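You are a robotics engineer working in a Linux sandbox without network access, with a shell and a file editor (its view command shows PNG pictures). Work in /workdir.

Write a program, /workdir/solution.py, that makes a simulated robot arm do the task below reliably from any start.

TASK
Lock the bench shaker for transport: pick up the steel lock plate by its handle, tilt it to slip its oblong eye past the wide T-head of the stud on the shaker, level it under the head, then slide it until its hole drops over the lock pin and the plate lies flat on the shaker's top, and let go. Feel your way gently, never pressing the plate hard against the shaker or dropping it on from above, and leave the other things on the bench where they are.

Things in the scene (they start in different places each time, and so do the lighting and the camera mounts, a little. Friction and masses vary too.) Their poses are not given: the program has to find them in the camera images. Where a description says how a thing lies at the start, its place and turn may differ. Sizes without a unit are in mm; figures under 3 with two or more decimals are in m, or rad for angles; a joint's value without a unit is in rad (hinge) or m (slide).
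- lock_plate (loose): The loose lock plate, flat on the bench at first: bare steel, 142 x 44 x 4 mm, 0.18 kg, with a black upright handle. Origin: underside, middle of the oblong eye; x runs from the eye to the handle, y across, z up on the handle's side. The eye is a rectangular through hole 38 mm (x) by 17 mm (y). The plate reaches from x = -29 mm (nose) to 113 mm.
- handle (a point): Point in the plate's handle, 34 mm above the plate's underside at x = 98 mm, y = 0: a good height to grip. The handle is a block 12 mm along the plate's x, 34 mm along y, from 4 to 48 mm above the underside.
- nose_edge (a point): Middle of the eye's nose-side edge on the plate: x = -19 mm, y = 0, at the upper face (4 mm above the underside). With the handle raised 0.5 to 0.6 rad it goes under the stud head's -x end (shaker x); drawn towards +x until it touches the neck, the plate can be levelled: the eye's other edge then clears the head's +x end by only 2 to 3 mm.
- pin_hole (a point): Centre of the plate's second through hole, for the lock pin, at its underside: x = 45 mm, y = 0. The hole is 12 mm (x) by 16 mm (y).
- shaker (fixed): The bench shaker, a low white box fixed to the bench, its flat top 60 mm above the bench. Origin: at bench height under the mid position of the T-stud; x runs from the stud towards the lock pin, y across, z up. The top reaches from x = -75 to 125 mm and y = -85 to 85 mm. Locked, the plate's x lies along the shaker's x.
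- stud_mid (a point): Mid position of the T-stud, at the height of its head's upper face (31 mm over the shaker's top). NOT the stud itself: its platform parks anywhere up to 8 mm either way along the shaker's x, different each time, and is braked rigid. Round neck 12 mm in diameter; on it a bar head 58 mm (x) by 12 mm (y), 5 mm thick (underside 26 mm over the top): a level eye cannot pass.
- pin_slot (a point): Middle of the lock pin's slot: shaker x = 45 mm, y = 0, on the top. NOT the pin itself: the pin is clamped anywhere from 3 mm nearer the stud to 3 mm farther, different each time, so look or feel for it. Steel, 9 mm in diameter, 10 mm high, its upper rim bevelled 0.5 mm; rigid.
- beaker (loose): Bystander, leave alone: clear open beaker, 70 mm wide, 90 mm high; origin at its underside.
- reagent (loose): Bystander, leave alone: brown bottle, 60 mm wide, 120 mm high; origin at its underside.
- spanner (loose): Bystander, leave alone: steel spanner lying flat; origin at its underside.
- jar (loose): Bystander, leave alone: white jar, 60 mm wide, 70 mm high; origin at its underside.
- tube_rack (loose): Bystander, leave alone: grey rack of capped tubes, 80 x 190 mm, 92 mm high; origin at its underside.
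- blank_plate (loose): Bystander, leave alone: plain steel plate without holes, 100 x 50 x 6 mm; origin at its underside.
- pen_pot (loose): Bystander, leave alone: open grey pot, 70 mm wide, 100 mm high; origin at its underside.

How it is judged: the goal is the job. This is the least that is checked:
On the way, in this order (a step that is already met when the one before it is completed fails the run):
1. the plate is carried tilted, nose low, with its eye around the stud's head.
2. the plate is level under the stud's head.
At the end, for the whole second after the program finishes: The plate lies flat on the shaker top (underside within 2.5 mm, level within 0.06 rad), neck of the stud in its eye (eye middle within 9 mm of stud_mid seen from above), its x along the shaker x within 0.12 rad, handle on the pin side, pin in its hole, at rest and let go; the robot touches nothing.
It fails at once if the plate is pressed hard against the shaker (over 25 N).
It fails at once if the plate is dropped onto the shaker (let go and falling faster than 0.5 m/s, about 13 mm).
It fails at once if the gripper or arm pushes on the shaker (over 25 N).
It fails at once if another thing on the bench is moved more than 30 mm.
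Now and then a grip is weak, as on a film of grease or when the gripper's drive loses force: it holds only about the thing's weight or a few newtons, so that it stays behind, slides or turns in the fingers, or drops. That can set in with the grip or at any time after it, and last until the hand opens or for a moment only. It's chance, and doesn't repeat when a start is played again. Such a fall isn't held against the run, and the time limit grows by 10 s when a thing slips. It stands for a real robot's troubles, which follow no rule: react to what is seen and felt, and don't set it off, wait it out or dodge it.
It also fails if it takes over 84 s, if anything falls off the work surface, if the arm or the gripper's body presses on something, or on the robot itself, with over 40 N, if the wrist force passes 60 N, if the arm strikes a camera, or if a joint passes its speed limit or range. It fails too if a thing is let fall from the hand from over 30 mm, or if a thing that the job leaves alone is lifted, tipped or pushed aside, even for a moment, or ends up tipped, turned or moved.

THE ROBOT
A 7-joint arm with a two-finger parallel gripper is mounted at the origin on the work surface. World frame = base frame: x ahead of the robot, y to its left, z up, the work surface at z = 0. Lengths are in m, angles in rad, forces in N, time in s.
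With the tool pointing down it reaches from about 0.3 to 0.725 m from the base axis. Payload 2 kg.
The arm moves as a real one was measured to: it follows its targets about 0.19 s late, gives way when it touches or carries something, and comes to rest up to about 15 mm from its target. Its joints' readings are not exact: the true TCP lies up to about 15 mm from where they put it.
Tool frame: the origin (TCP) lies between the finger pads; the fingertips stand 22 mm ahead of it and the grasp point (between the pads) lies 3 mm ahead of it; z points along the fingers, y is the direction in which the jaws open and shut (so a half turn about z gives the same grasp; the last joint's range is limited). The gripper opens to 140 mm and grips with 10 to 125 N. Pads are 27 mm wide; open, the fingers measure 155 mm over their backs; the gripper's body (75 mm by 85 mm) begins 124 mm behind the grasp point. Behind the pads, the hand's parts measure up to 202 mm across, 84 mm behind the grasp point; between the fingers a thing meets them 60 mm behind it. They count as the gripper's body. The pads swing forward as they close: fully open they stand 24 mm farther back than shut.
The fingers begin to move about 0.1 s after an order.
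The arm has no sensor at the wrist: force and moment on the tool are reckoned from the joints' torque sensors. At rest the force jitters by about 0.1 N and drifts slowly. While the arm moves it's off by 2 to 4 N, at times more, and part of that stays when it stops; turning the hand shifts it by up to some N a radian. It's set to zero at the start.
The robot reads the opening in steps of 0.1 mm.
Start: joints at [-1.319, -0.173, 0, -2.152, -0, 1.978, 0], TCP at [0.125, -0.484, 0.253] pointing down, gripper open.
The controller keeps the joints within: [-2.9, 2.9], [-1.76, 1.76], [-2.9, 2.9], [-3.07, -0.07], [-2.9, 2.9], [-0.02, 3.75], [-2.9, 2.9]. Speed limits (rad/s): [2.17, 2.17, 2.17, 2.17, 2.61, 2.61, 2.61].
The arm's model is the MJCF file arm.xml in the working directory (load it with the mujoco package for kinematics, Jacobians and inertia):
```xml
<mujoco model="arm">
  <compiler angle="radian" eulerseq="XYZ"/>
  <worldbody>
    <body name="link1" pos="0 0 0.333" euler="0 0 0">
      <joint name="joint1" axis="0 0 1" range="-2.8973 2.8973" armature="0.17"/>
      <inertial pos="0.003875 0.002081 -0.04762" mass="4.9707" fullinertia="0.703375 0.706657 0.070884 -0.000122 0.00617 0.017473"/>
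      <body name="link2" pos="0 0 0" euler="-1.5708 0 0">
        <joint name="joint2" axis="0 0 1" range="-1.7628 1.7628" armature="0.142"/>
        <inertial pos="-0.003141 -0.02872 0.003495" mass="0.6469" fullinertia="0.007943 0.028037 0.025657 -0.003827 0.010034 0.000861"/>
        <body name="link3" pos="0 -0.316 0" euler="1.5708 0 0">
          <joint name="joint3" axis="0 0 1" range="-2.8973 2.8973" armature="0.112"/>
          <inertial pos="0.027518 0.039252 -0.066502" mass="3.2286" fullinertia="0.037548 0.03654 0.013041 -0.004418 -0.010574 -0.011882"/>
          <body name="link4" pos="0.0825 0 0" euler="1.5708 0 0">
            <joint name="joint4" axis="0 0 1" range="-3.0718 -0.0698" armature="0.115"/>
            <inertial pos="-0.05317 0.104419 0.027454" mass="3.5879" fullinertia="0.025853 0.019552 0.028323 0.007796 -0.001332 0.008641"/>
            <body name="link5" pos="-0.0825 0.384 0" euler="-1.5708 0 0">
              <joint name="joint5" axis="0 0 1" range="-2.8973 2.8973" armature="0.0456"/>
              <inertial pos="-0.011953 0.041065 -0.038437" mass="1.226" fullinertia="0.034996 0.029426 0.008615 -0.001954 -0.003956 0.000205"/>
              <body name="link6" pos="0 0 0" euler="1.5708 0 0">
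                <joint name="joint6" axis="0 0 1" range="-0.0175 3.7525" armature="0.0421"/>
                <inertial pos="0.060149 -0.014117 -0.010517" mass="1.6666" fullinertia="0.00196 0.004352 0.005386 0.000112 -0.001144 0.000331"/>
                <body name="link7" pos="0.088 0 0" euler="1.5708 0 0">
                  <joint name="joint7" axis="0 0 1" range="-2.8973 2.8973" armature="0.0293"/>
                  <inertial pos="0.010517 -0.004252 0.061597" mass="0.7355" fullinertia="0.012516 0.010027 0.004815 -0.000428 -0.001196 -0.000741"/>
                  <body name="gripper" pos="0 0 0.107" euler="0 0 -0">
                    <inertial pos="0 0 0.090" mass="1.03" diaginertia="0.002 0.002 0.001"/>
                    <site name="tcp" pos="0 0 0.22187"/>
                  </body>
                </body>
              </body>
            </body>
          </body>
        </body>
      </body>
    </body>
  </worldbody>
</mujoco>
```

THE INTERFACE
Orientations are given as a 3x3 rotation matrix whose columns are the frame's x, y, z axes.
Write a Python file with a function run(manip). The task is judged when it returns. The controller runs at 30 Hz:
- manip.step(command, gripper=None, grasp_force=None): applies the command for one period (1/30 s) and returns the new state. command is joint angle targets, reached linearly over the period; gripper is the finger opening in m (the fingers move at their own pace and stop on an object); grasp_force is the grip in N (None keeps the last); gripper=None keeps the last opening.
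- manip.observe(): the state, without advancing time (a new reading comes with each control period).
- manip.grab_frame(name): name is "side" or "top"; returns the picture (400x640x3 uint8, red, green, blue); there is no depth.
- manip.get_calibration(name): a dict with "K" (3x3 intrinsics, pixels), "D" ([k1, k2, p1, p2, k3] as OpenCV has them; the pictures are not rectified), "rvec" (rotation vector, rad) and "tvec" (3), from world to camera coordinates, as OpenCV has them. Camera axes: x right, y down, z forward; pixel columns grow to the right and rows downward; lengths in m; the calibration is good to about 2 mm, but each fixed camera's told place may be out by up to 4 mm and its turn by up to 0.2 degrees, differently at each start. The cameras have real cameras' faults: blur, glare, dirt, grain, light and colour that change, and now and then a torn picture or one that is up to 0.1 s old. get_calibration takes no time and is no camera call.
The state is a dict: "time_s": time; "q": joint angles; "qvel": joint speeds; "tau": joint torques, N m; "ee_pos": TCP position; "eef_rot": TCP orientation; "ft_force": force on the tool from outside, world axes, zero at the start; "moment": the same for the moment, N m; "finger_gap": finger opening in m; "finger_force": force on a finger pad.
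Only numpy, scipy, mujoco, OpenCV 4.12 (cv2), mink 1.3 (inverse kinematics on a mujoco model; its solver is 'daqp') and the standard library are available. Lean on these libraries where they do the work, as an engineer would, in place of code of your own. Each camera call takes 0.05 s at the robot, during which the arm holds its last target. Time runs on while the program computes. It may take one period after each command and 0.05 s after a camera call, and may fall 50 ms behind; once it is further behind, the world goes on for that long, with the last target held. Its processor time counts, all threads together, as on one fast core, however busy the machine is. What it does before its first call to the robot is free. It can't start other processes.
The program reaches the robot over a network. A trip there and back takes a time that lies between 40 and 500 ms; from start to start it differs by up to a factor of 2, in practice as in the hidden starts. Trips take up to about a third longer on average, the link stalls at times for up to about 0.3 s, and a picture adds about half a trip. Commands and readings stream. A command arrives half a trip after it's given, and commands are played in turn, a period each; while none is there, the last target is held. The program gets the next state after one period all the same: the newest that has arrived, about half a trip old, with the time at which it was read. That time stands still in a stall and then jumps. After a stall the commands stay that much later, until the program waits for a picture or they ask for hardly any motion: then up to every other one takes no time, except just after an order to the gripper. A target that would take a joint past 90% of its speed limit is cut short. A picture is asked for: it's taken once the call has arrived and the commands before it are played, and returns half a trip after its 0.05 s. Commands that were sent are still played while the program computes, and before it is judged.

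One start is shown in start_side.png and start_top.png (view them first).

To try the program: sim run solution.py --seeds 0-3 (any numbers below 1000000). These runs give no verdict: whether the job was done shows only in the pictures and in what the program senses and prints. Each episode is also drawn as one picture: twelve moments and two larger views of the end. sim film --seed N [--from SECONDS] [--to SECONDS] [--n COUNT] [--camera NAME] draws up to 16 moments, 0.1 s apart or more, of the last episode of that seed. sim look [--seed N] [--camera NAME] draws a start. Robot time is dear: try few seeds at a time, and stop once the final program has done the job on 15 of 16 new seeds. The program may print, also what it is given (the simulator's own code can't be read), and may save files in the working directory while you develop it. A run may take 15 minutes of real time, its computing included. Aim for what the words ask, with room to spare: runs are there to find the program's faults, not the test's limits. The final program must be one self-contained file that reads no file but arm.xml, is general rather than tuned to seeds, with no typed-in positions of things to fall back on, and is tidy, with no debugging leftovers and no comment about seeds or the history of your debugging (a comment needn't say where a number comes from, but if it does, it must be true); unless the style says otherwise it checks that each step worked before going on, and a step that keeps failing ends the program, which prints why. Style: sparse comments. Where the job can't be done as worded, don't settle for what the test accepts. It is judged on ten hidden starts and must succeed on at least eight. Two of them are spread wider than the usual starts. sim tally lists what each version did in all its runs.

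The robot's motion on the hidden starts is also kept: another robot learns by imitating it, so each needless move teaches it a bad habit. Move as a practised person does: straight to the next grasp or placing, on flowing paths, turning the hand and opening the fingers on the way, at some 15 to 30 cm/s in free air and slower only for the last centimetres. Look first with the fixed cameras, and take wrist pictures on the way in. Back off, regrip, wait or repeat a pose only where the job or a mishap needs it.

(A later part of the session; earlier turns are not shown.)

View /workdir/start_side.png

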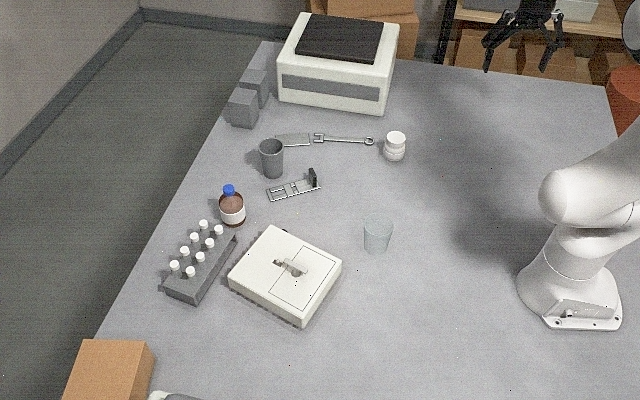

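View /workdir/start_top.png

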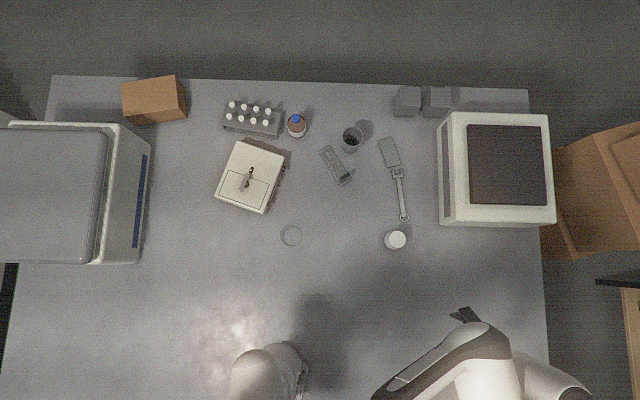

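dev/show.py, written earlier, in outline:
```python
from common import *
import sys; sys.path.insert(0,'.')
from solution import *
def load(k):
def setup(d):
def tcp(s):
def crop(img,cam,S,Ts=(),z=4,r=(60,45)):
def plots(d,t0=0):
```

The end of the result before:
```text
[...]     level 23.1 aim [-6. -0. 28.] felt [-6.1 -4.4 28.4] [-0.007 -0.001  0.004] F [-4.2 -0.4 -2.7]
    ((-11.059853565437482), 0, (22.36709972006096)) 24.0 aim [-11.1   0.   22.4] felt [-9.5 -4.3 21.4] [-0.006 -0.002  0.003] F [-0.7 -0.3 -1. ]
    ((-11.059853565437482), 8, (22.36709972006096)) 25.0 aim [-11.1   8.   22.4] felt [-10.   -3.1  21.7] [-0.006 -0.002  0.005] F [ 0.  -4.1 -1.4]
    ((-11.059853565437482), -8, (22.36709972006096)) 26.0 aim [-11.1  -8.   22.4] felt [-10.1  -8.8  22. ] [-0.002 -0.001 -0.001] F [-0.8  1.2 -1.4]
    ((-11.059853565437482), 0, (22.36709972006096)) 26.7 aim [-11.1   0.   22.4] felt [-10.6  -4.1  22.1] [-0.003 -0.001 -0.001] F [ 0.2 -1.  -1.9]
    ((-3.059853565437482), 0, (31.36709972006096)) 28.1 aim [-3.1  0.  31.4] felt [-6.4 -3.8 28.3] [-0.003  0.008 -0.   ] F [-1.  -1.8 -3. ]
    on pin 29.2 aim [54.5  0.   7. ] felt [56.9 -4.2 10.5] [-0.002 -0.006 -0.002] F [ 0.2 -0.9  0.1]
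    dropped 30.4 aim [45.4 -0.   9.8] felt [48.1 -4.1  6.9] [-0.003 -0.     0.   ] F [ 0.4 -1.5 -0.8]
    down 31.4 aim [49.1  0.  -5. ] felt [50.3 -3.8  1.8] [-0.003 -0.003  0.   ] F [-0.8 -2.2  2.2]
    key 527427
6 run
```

```bash
cd /workdir; cat > dev/truth.py <<'E'
from show import *
TR={3:(-7,-.5,26.6),4:(-6.7,2.3,27.1),5:(-6.8,-2.9,20.9),6:(-7.1,0,23.5),7:(-6.6,.6,27.7),8:(-8,-.8,25.7)}
def looks(k):
    d=load(k); cams,sc,S=setup(d); F=d['F'][6:]; h3=F[6]['held']; off=(np.array([-7.3,0,26])-TR[k])*MM; out=[]
    for i in range(0,len(F)-2,2):
        H=tcp(F[i+1]['s']); T=S@pose(off)@inv(S)@H@inv(h3)
        out.append(dict(H=H,q=F[i+1]['s']['q'],truth=T,held0=F[0]['held'],im={f['name']:merge([f['img']]) for f in F[i:i+2]},rgb={f['name']:f['img'] for f in F[i:i+2]}))
    return cams,sc,S,out
if __name__=='__main__':
    ims=[]
    for k in TR:
        cams,sc,S,O=looks(k)
        for o in O[:3]:
            for c in cams: ims.append(crop(o['rgb'][c],cams[c],S,[o['truth']] if o is O[2] else [],4,(42,36)))
    cv2.imwrite('/tmp/a.png',grid(ims,6))
E
python dev/truth.py
```

View /tmp/a.png

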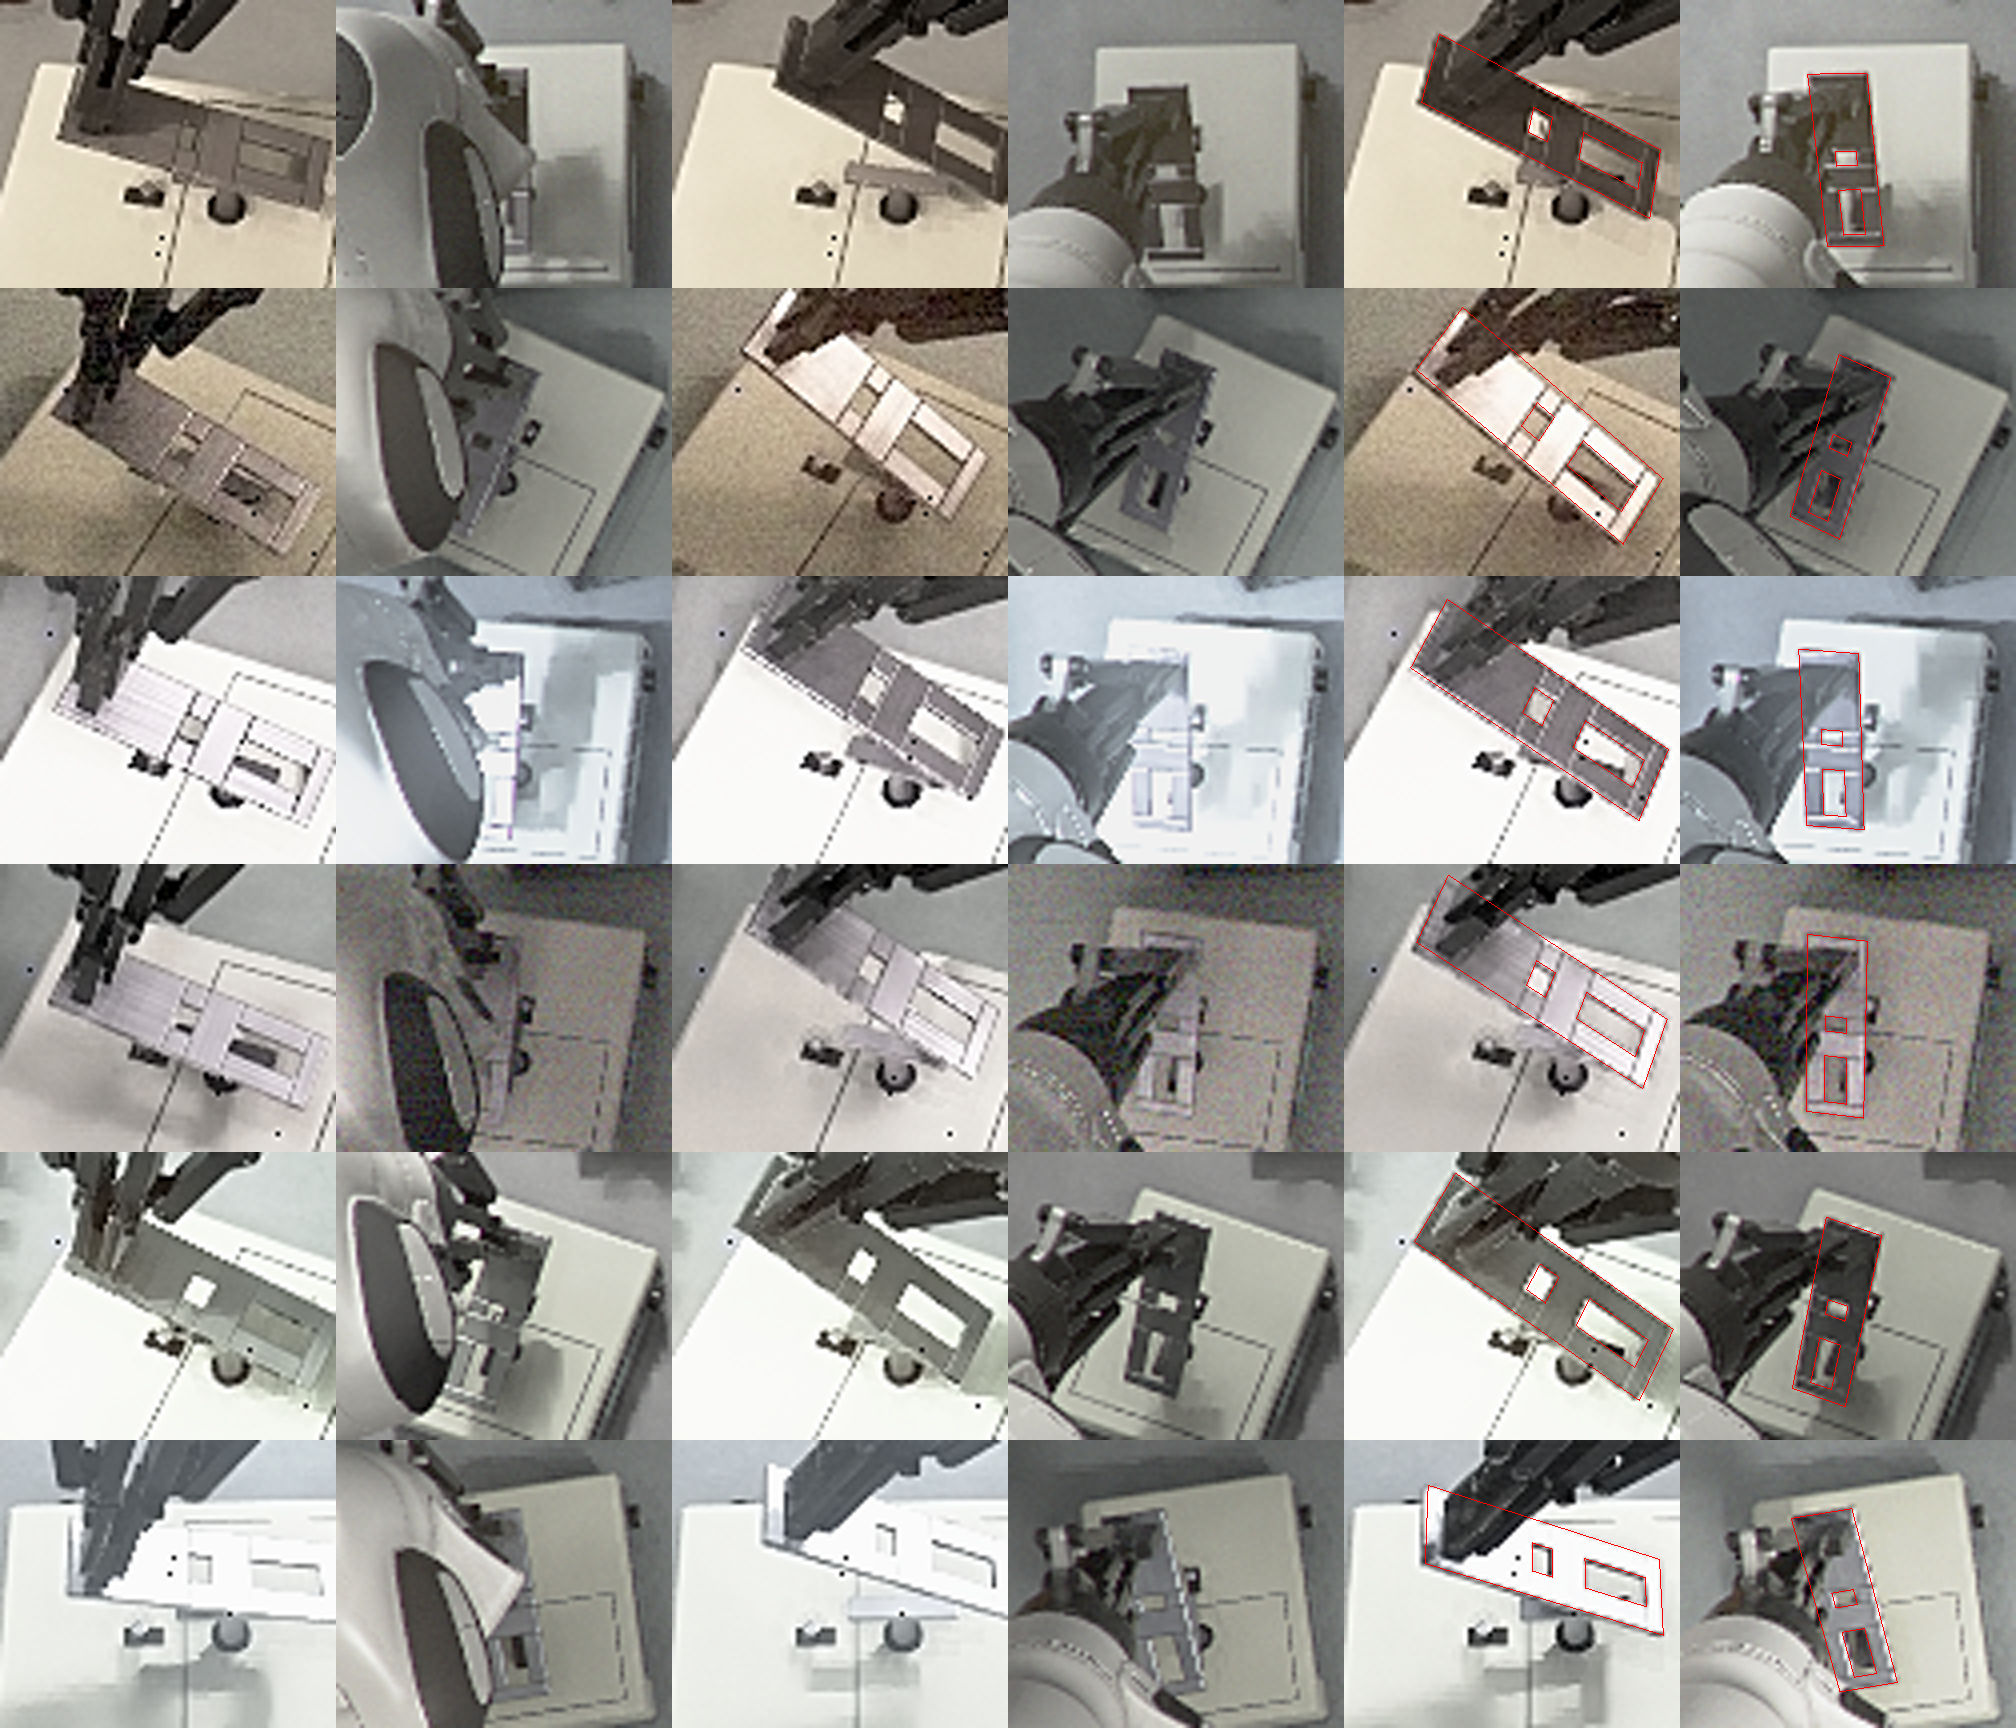

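```bash
cd /workdir; cat > dev/ev.py <<'E'
from truth import *
ims=[]
for k in TR:
    cams,sc,S,O=looks(k)
    for j in (1,2,3):
        o=O[j]; T0=o['truth']; hand=[apply(o['H'],p) for p in HAND]
        vs=[View(cams[c],o['im'][c],PLATE,T0,8,sc[c],hand) for c in cams]
        T,_=fit(vs,T0,[.004]*3+[.03]*3+[0],(1.2,1,.9,.8,.8,.8,.8,.8,.8,.8))
        e=lambda T:(apply(inv(S)@T,NOSE)-apply(inv(S)@T0,NOSE))*1e3
        s='%d %d both %s rot %s m %s'%(k,j,np.round(e(T),1),rotvec_of(inv(T0)@T),np.round([v.match(T) for v in vs],2))
        for v in vs:
            T1,_=fit([v],T0,[.004,.004,0,0,0,.03,0],(1.2,1,.9,.8,.8,.8,.8,.8)); s+=' | %s'%np.round(e(T1)[:2],1)
        print(s)
        if j==2:
          for v in vs:
            near,A,sh,r,w=v.compare(T,0,.8); y=bandpass(v.image,.8); m=np.zeros_like(y); m[near]=A@sh; rr=np.zeros_like(y); rr[near]=r; sc_=50/y[near].std()
            ims+=[cv2.resize((a*sc_+128).clip(0,255).astype('u1'),(320,280),interpolation=cv2.INTER_CUBIC) for a in(y*near,m,rr)]
cv2.imwrite('/tmp/a.png',grid(ims,6))
E
python dev/ev.py
```

View /tmp/a.png

```text
3 1 both [-1.6 -0.3  1.7] rot [-0.006 -0.003 -0.004] m [0.92 0.97] | [-1.7 -2.2] | [-0.8  0.3]
3 2 both [-0.2  0.8  1.7] rot [-0.     0.008 -0.008] m [0.82 0.89] | [ 0.4 -0.4] | [-0.7  1.8]
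3 3 both [-2.7  1.1  1. ] rot [ 0.019  0.021 -0.017] m [0.7  0.89] | [-1.4 -0.6] | [-0.7  0.2]
4 1 both [0.9 0.3 1.1] rot [-0.01   0.     0.003] m [0.88 0.81] | [1.  0.3] | [0.9 1.1]
4 2 both [ 0.9  0.6 -0.6] rot [-0.002  0.011 -0.004] m [0.86 0.77] | [0.6 1.2] | [-0.4 -0.3]
4 3 both [0.3 0.8 0.1] rot [-0.006  0.003  0.   ] m [0.86 0.73] | [0.3 0.6] | [-0.   1.2]
5 1 both [-1.1  0.   2.2] rot [-0.011 -0.01   0.005] m [0.86 0.94] | [-0.6 -1.2] | [-0.6  0.8]
5 2 both [-0.6 -0.2  0.1] rot [ 0.012 -0.014  0.007] m [0.89 0.8 ] | [-0.6 -0.4] | [-0.7 -0.1]
5 3 both [-1.1  0.5  1.2] rot [ 0.017  0.    -0.008] m [0.85 0.6 ] | [-0.6 -0.5] | [-0.6  1.7]
6 1 both [-2.6  0.7  2.3] rot [-0.011  0.004 -0.011] m [0.41 0.93] | [-1.8 -1.9] | [0.9 1.7]
6 2 both [-1.  -0.3  0.9] rot [0.014 0.013 0.003] m [0.48 0.94] | [-0.6 -1.5] | [-0.4 -0.4]
6 3 both [-0.4  0.   0.2] rot [ 0.006 -0.01   0.001] m [0.57 0.85] | [-1.2 -0.1] | [-0.2  2. ]
7 1 both [ 0.9  0.4 -0.3] rot [-0.009 -0.005  0.002] m [0.92 0.89] | [0.6 0.5] | [0.6 0.4]
7 2 both [0.9 0.3 1.3] rot [-0.005  0.002  0.003] m [0.84 0.76] | [ 1.1 -0. ] | [0.5 1.6]
7 3 both [-0.6  0.5  1.4] rot [ 0.002  0.018 -0.008] m [0.64 0.49] | [-0.1  0.1] | [0.2 0.3]
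8 1 both [-1.4  1.5  0.9] rot [ 0.005  0.016 -0.013] m [0.87 0.86] | [-1.1  0.4] | [0.5 1.8]
8 2 both [-0.8  0.3  1.9] rot [ 0.008  0.007 -0.005] m [0.65 0.81] | [-0.7 -1.1] | [0.2 1.2]
8 3 both [-0.5  0.8  0.8] rot [-0.028 -0.002 -0.016] m [0.77 0.77] | [-0.7  0.3] | [-0.2  1.2]
```

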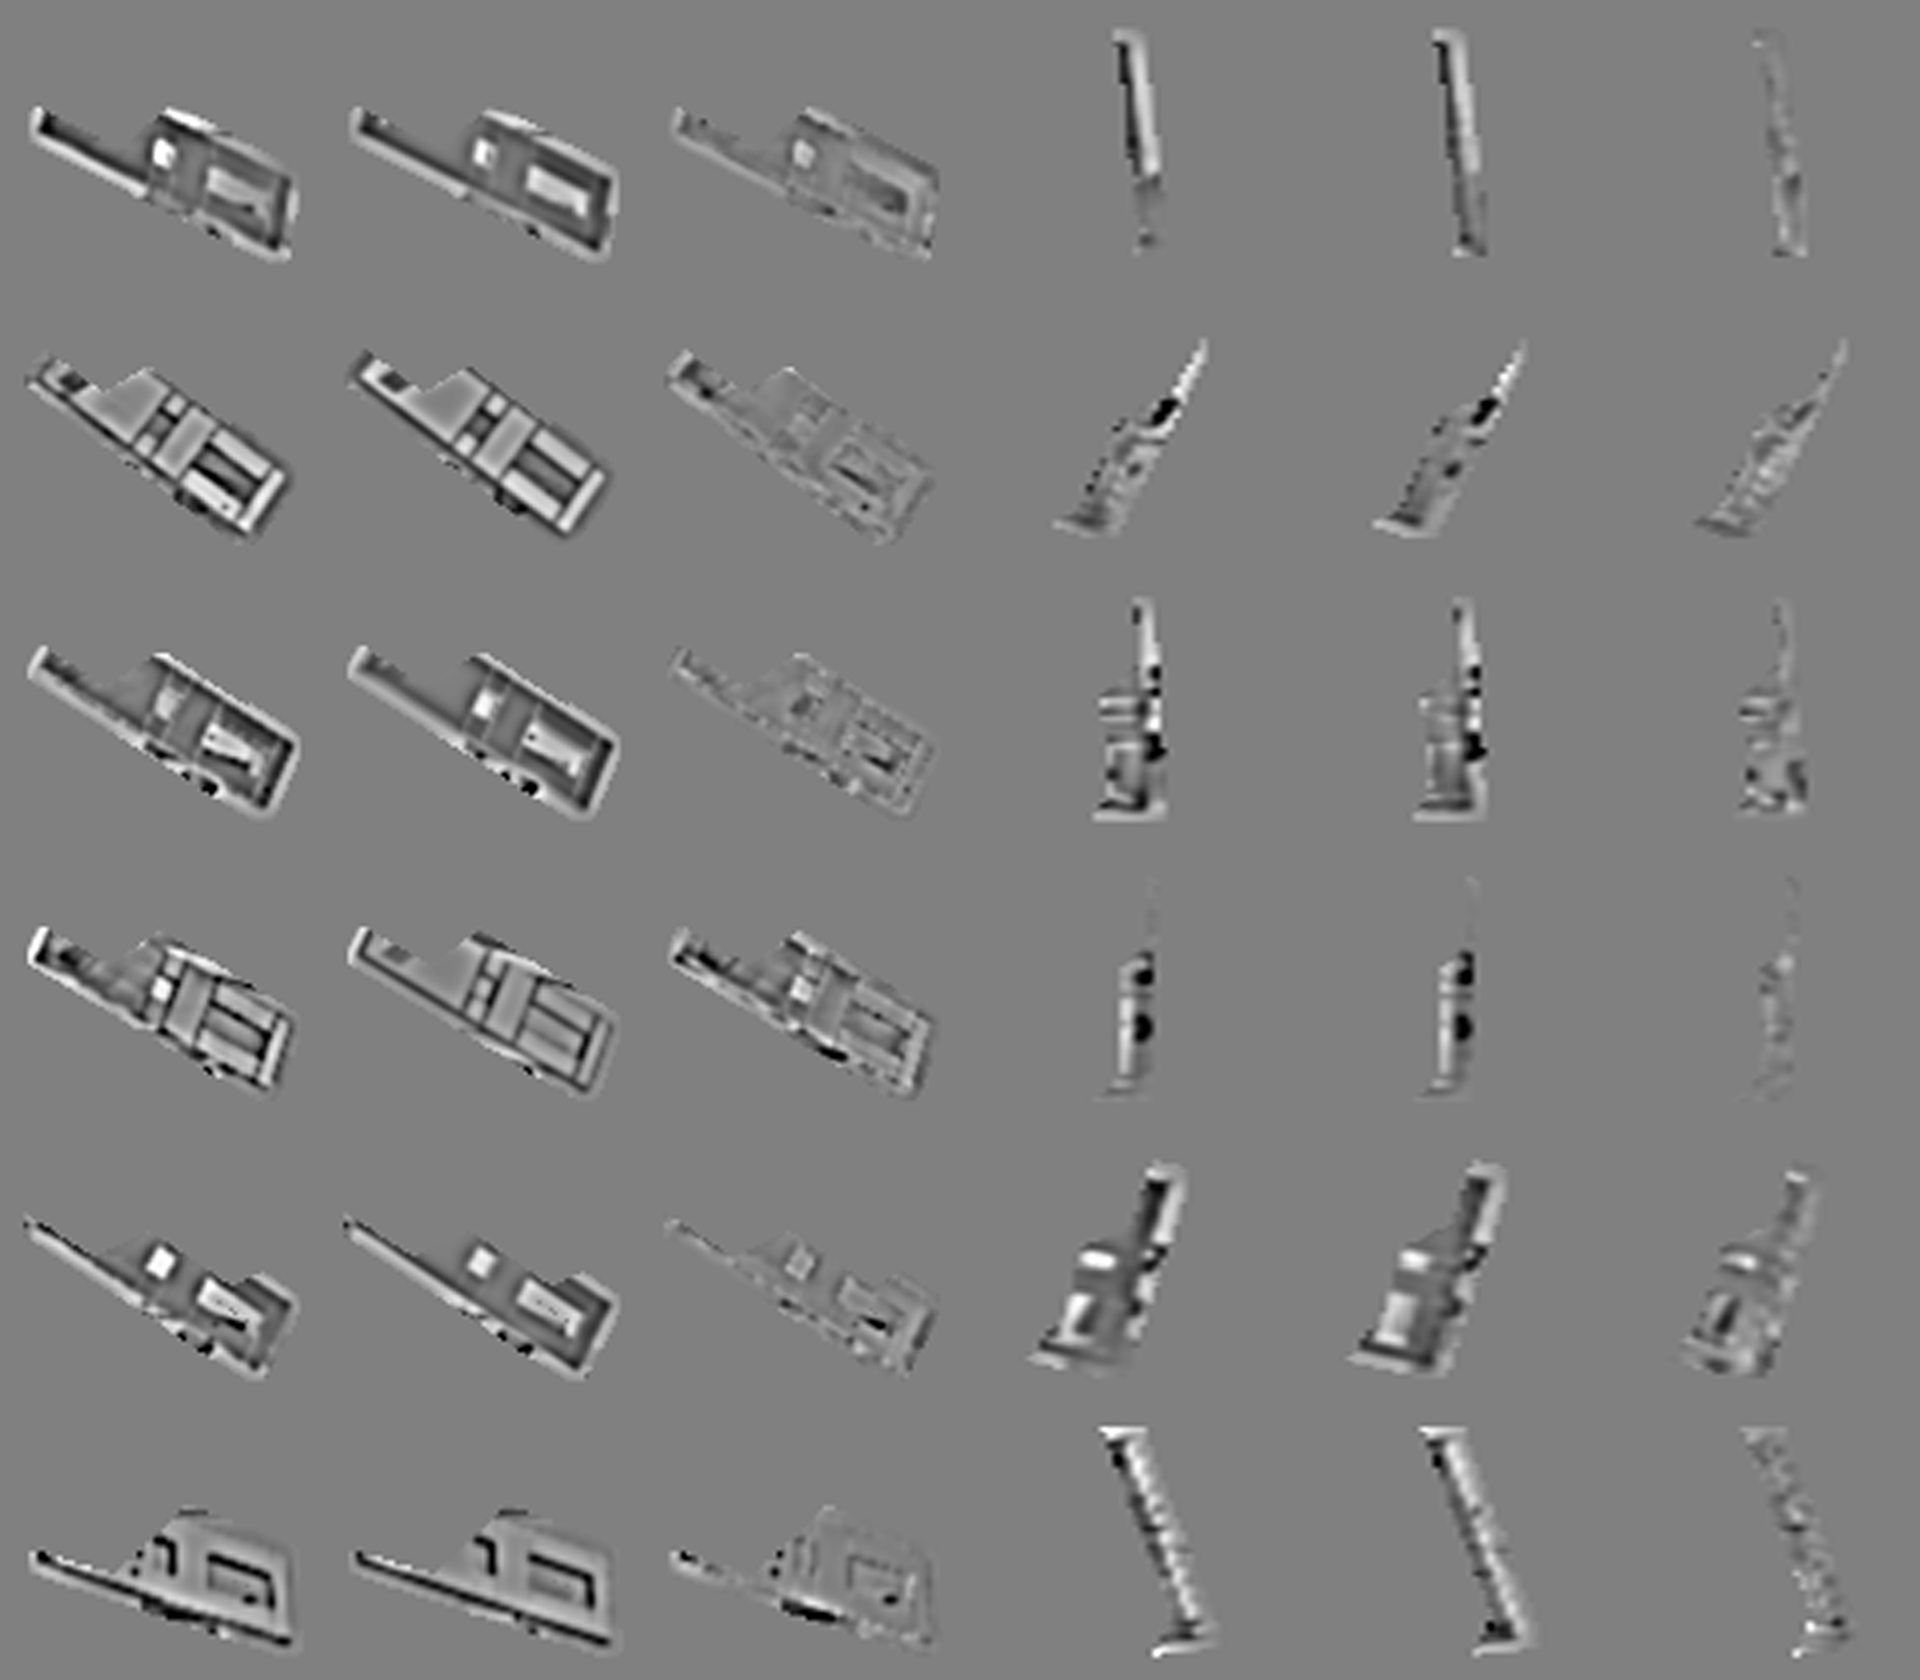

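```bash
cd /workdir; cat > dev/calib.py <<'E'
from truth import *
from scipy.optimize import least_squares
m=mujoco.MjModel.from_xml_path('arm.xml');dd=mujoco.MjData(m)
def fk(q):
    dd.qpos[:]=q; mujoco.mj_kinematics(m,dd); T=np.eye(4); T[:3,:3]=dd.site_xmat[0].reshape(3,3); T[:3,3]=dd.site_xpos[0]; return T
def grav(q):
    dd.qpos[:]=q; dd.qvel[:]=0; mujoco.mj_forward(m,dd); return dd.qfrc_bias.copy()
LV={3:(-4.7,-5.6,27.1),4:(-3.6,-2.5,31.4),5:(-6.5,-6.3,22.4),6:(-5.9,-4.8,24.5),7:(-3.5,-3.1,31),8:(-6.4,-6,28.3)}
H2=[cuboid(-15,15,-16,16,-50,24),cuboid(-19,19,-62,62,-150,-55),np.array([(*p,z) for p in circle(44) for z in(-120,-300)])*MM]
D=[]
for k in TR:
    cams,sc,S,O=looks(k); d=load(k); _,P=locate_flat_plate(cams,sc)
    L=d['L']; i=next(i for i,l in enumerate(L) if l['held'] is not None); obs=[]
    for j in (1,2,3,4):
        o=O[j]; T0=o['truth']
        if j==4: T0=S@pose((np.array([-6,0,26])-LV[k])*MM)@inv(S)@o['H']@inv(d['F'][12]['held'])
        vs=[View(cams[c],o['im'][c],PLATE,T0,8,sc[c],[apply(o['H'],p) for p in H2]+([apply(S,cuboid(-30,30,-7,7,26,31))] if j>2 else [])) for c in cams]
        T,_=fit(vs if j<4 else vs[:1],T0,[.001]*3+[.03]*3+[0],(1.2,1,.9,.8,.8,.8,.8,.8,.8,.8))
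        T=pose(apply(T0,NOSE)-apply(T,NOSE))@T if j>2 else T
        obs.append((o['q'],T))
    D.append(dict(k=k,q=L[i]['q'],P=P,obs=obs,held=L[i]['held']))
    print(k,'pick q',L[i]['q'])
    for q,T in obs: print('   ',q,(apply(inv(S)@T,NOSE)-apply(inv(S)@fk(q)@inv(L[i]['held']),NOSE))*1e3,rotvec_of(T@L[i]['held']@inv(fk(q))))
pickle.dump(D,open('data/calib.pkl','wb'))
E
python dev/calib.py
cat > dev/calib2.py <<'E'
from show import *
from scipy.optimize import least_squares
m=mujoco.MjModel.from_xml_path('arm.xml');dd=mujoco.MjData(m)
def fk(q):
    dd.qpos[:]=q; mujoco.mj_kinematics(m,dd); T=np.eye(4); T[:3,:3]=dd.site_xmat[0].reshape(3,3); T[:3,3]=dd.site_xpos[0]; return T
D=pickle.load(open('data/calib.pkl','rb'))
def res(x,sd):
    r=[x[:7]/.03]
    for n,d in enumerate(D):
        y=x[7+n*12:19+n*12]; dq=x[:7]+y[:7]*sd; W=pose((*y[7:9]*.0025,0)); r.append(y[:9]); r.append(y[9:11]*1)
        held=pose((0,y[9]*.03,y[10]*.03))@d['held']@pose(rotvec=(0,y[11],0))
        E=inv(W@d['P'])@fk(d['q']+dq)@inv(held)@pose(GRIP); r+=[(E[1:3,3]-GRIP[1:])/[.0015,.001],rotvec_of(E)[:1]/.005]
        for j,(q,T) in enumerate(d['obs']):
            A=fk(q+dq)@inv(held); r+=[(apply(W@T,NOSE)-apply(A,NOSE))/([.001,.0006,.001]),rotvec_of(inv(T)@A)/[.025,.012,.007]]
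    return np.concatenate(r)
for sd in (1e-5,.001,.002,.004,.008):
    r=least_squares(res,np.zeros(7+12*len(D)),args=(sd,)); x=r.x
    print(sd,'cost %.1f'%(2*r.cost),'evidence %.1f'%(2*r.cost+np.linalg.slogdet(r.jac.T@r.jac)[1]),len(r.fun),x[:7],'+-',np.sqrt(np.diag(inv(r.jac.T@r.jac)))[:7])
    if sd in(1e-5,.002):
      for n,d in enumerate(D):
        y=x[7+n*12:19+n*12]; print('   ',d['k'],'inhand',y[9:11]*30,'W',y[7:9]*2.5,'pick err',(fk(d['q']+x[:7])-fk(d['q']))[:3,3]*1e3,'own',(fk(d['q']+y[:7]*sd)-fk(d['q']))[:3,3]*1e3)
E
python dev/calib2.py
```

```text
3 pick q [-0.347  0.27   0.    -2.179 -0.     2.454  0.378]
    [ 0.207 -0.371 -0.001 -2.713 -0.403  2.913  2.1  ] [-5.562 -1.029 -0.261] [-0.001  0.009 -0.001]
    [ 0.185 -0.283 -0.001 -2.681 -0.467  2.962  2.154] [-4.825 -0.478 -1.146] [-0.005  0.012 -0.005]
    [ 0.16  -0.239 -0.001 -2.694 -0.591  3.02   2.27 ] [-4.283 -1.183 -1.987] [0.012 0.022 0.002]
    [ 0.186  0.317 -0.004 -1.883 -0.     2.209  1.725] [-5.39   3.917 -0.07 ] [0.015 0.01  0.009]
4 pick q [-0.285  0.642 -0.001 -1.569 -0.     2.218 -0.069]
    [ 0.285 -0.113 -0.001 -2.389 -0.781  2.643 -0.33 ] [-8.856  8.907 -1.898] [-0.008 -0.018 -0.001]
    [ 0.268 -0.07  -0.001 -2.379 -0.735  2.671 -0.356] [-8.739  9.011 -2.999] [-0.009 -0.025  0.003]
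    [ 0.264 -0.04  -0.001 -2.39  -0.798  2.702 -0.293] [-9.721  8.899 -1.952] [-0.012 -0.034  0.005]
    [ 0.139  0.477 -0.001 -1.635  0.003  2.094 -1.097] [-10.552  13.677  -1.156] [ 0.035 -0.008  0.029]
5 pick q [-0.357  0.22   0.    -2.255 -0.     2.481 -0.382]
    [ 0.332 -0.126 -0.    -2.392 -0.658  2.673  2.632] [-7.702  4.77  -1.729] [ 0.003 -0.021  0.012]
    [ 0.329 -0.111 -0.    -2.412 -0.75   2.722  2.71 ] [-7.559  4.955 -3.109] [ 0.024 -0.018  0.022]
    [ 0.331 -0.058 -0.    -2.402 -0.835  2.726  2.804] [-6.704  4.99  -3.127] [ 0.029 -0.024  0.026]
    [ 0.23   0.484 -0.003 -1.624 -0.033  2.097  1.999] [-9.208  8.392  0.144] [ 0.062  0.021 -0.002]
6 pick q [-0.524  0.166  0.    -2.335 -0.     2.507 -0.581]
    [ 0.209 -0.215 -0.001 -2.524 -0.558  2.801  2.394] [-6.34   9.927 -3.132] [ 0.02  -0.033 -0.008]
    [ 0.218 -0.196 -0.001 -2.512 -0.536  2.797  2.349] [-6.346  9.745 -3.014] [ 0.034 -0.027  0.015]
    [ 0.202 -0.132 -0.001 -2.519 -0.694  2.855  2.5  ] [-5.433  9.97  -3.23 ] [ 0.02  -0.062 -0.004]
    [ 0.163  0.44  -0.003 -1.693 -0.011  2.107  1.837] [-7.61  14.774 -0.445] [0.042 0.007 0.027]
7 pick q [-0.087  0.521 -0.    -1.774 -0.     2.299  0.576]
    [ 0.366 -0.1   -0.001 -2.383 -0.815  2.664  2.827] [-8.702 -2.96  -1.166] [0.013 0.015 0.002]
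    [ 0.363 -0.084 -0.001 -2.393 -0.828  2.689  2.843] [-8.671 -3.494 -0.772] [0.018 0.01  0.004]
    [ 0.33  -0.04   0.022 -2.393 -0.883  2.722  2.881] [-9.655 -3.447 -0.49 ] [ 0.027  0.026 -0.004]
    [ 0.243  0.457 -0.001 -1.666 -0.025  2.137  2.047] [-9.417  0.42   0.895] [0.052 0.034 0.01 ]
8 pick q [-0.432  0.445  0.    -1.9    0.     2.349  0.695]
    [ 0.346 -0.258 -0.    -2.57  -0.16   2.882  1.864] [-8.828 -4.171 -2.288] [-0.018  0.    -0.011]
    [ 0.317 -0.183 -0.    -2.585 -0.327  2.981  1.997] [-8.015 -5.455 -1.762] [-0.017 -0.002 -0.009]
    [ 0.308 -0.132 -0.    -2.592 -0.352  3.032  2.023] [-7.341 -5.18  -2.348] [-0.037 -0.016 -0.039]
    [ 0.311  0.431 -0.004 -1.711  0.029  2.143  1.676] [-7.785  0.042 -0.085] [ 0.019 -0.01   0.029]
1e-05 cost 207.1 evidence 489.8 235 [ 0.006 -0.009  0.006 -0.01   0.018  0.001 -0.006] +- [0.005 0.003 0.005 0.003 0.003 0.002 0.004]
    3 inhand [6.113 1.184] W [1.006 0.671] pick err [ 0.38  10.111  0.94 ] own [-0. -0. -0.]
    4 inhand [-1.837  3.017] W [ 1.452 -2.757] pick err [ 1.32  12.598  1.699] own [0. 0. 0.]
    5 inhand [-0.525  2.538] W [1.471 1.939] pick err [0.25 9.72 0.82] own [ 0. -0.  0.]
    6 inhand [-3.118  2.812] W [ 1.326 -0.106] pick err [1.559 9.17  0.686] own [ 0. -0.  0.]
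    7 inhand [8.863 1.375] W [ 1.369 -0.539] pick err [-1.56  11.849  1.482] own [-0. -0. -0.]
    8 inhand [10.781  1.822] W [4.222 1.142] pick err [ 2.149 11.229  1.33 ] own [-0.  0. -0.]
0.001 cost 201.3 evidence 488.3 235 [ 0.007 -0.009  0.005 -0.011  0.018  0.001 -0.006] +- [0.005 0.003 0.005 0.003 0.003 0.002 0.004]
0.002 cost 192.5 evidence 488.5 235 [ 0.008 -0.009  0.005 -0.011  0.019  0.002 -0.006] +- [0.005 0.003 0.006 0.003 0.003 0.002 0.004]
    3 inhand [6.02  0.622] W [0.316 0.574] pick err [ 0.645 10.35   1.196] own [-0.838 -0.208 -0.827]
    4 inhand [-0.365  4.607] W [ 2.039 -2.044] pick err [ 1.633 12.979  2.024] own [1.802 1.87  1.405]
    5 inhand [-0.295  3.158] W [1.996 1.41 ] pick err [0.511 9.948 1.066] own [-0.101 -0.79   0.361]
    6 inhand [-2.616  4.174] W [2.539 0.111] pick err [1.847 9.346 0.92 ] own [ 0.582 -0.604  1.047]
    7 inhand [8.489 0.815] W [ 1.048 -0.168] pick err [-1.343 12.228  1.786] own [-0.452 -0.776 -0.904]
    8 inhand [11.153  0.929] W [2.866 0.862] pick err [ 2.464 11.487  1.62 ] own [-0.879  0.879 -1.171]
0.004 cost 181.2 evidence 495.0 235 [ 0.008 -0.01   0.005 -0.011  0.019  0.002 -0.006] +- [0.006 0.004 0.006 0.003 0.004 0.003 0.005]
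0.008 cost 168.3 evidence 508.7 235 [ 0.008 -0.011  0.005 -0.012  0.02   0.003 -0.006] +- [0.007 0.005 0.007 0.004 0.005 0.004 0.005]
```

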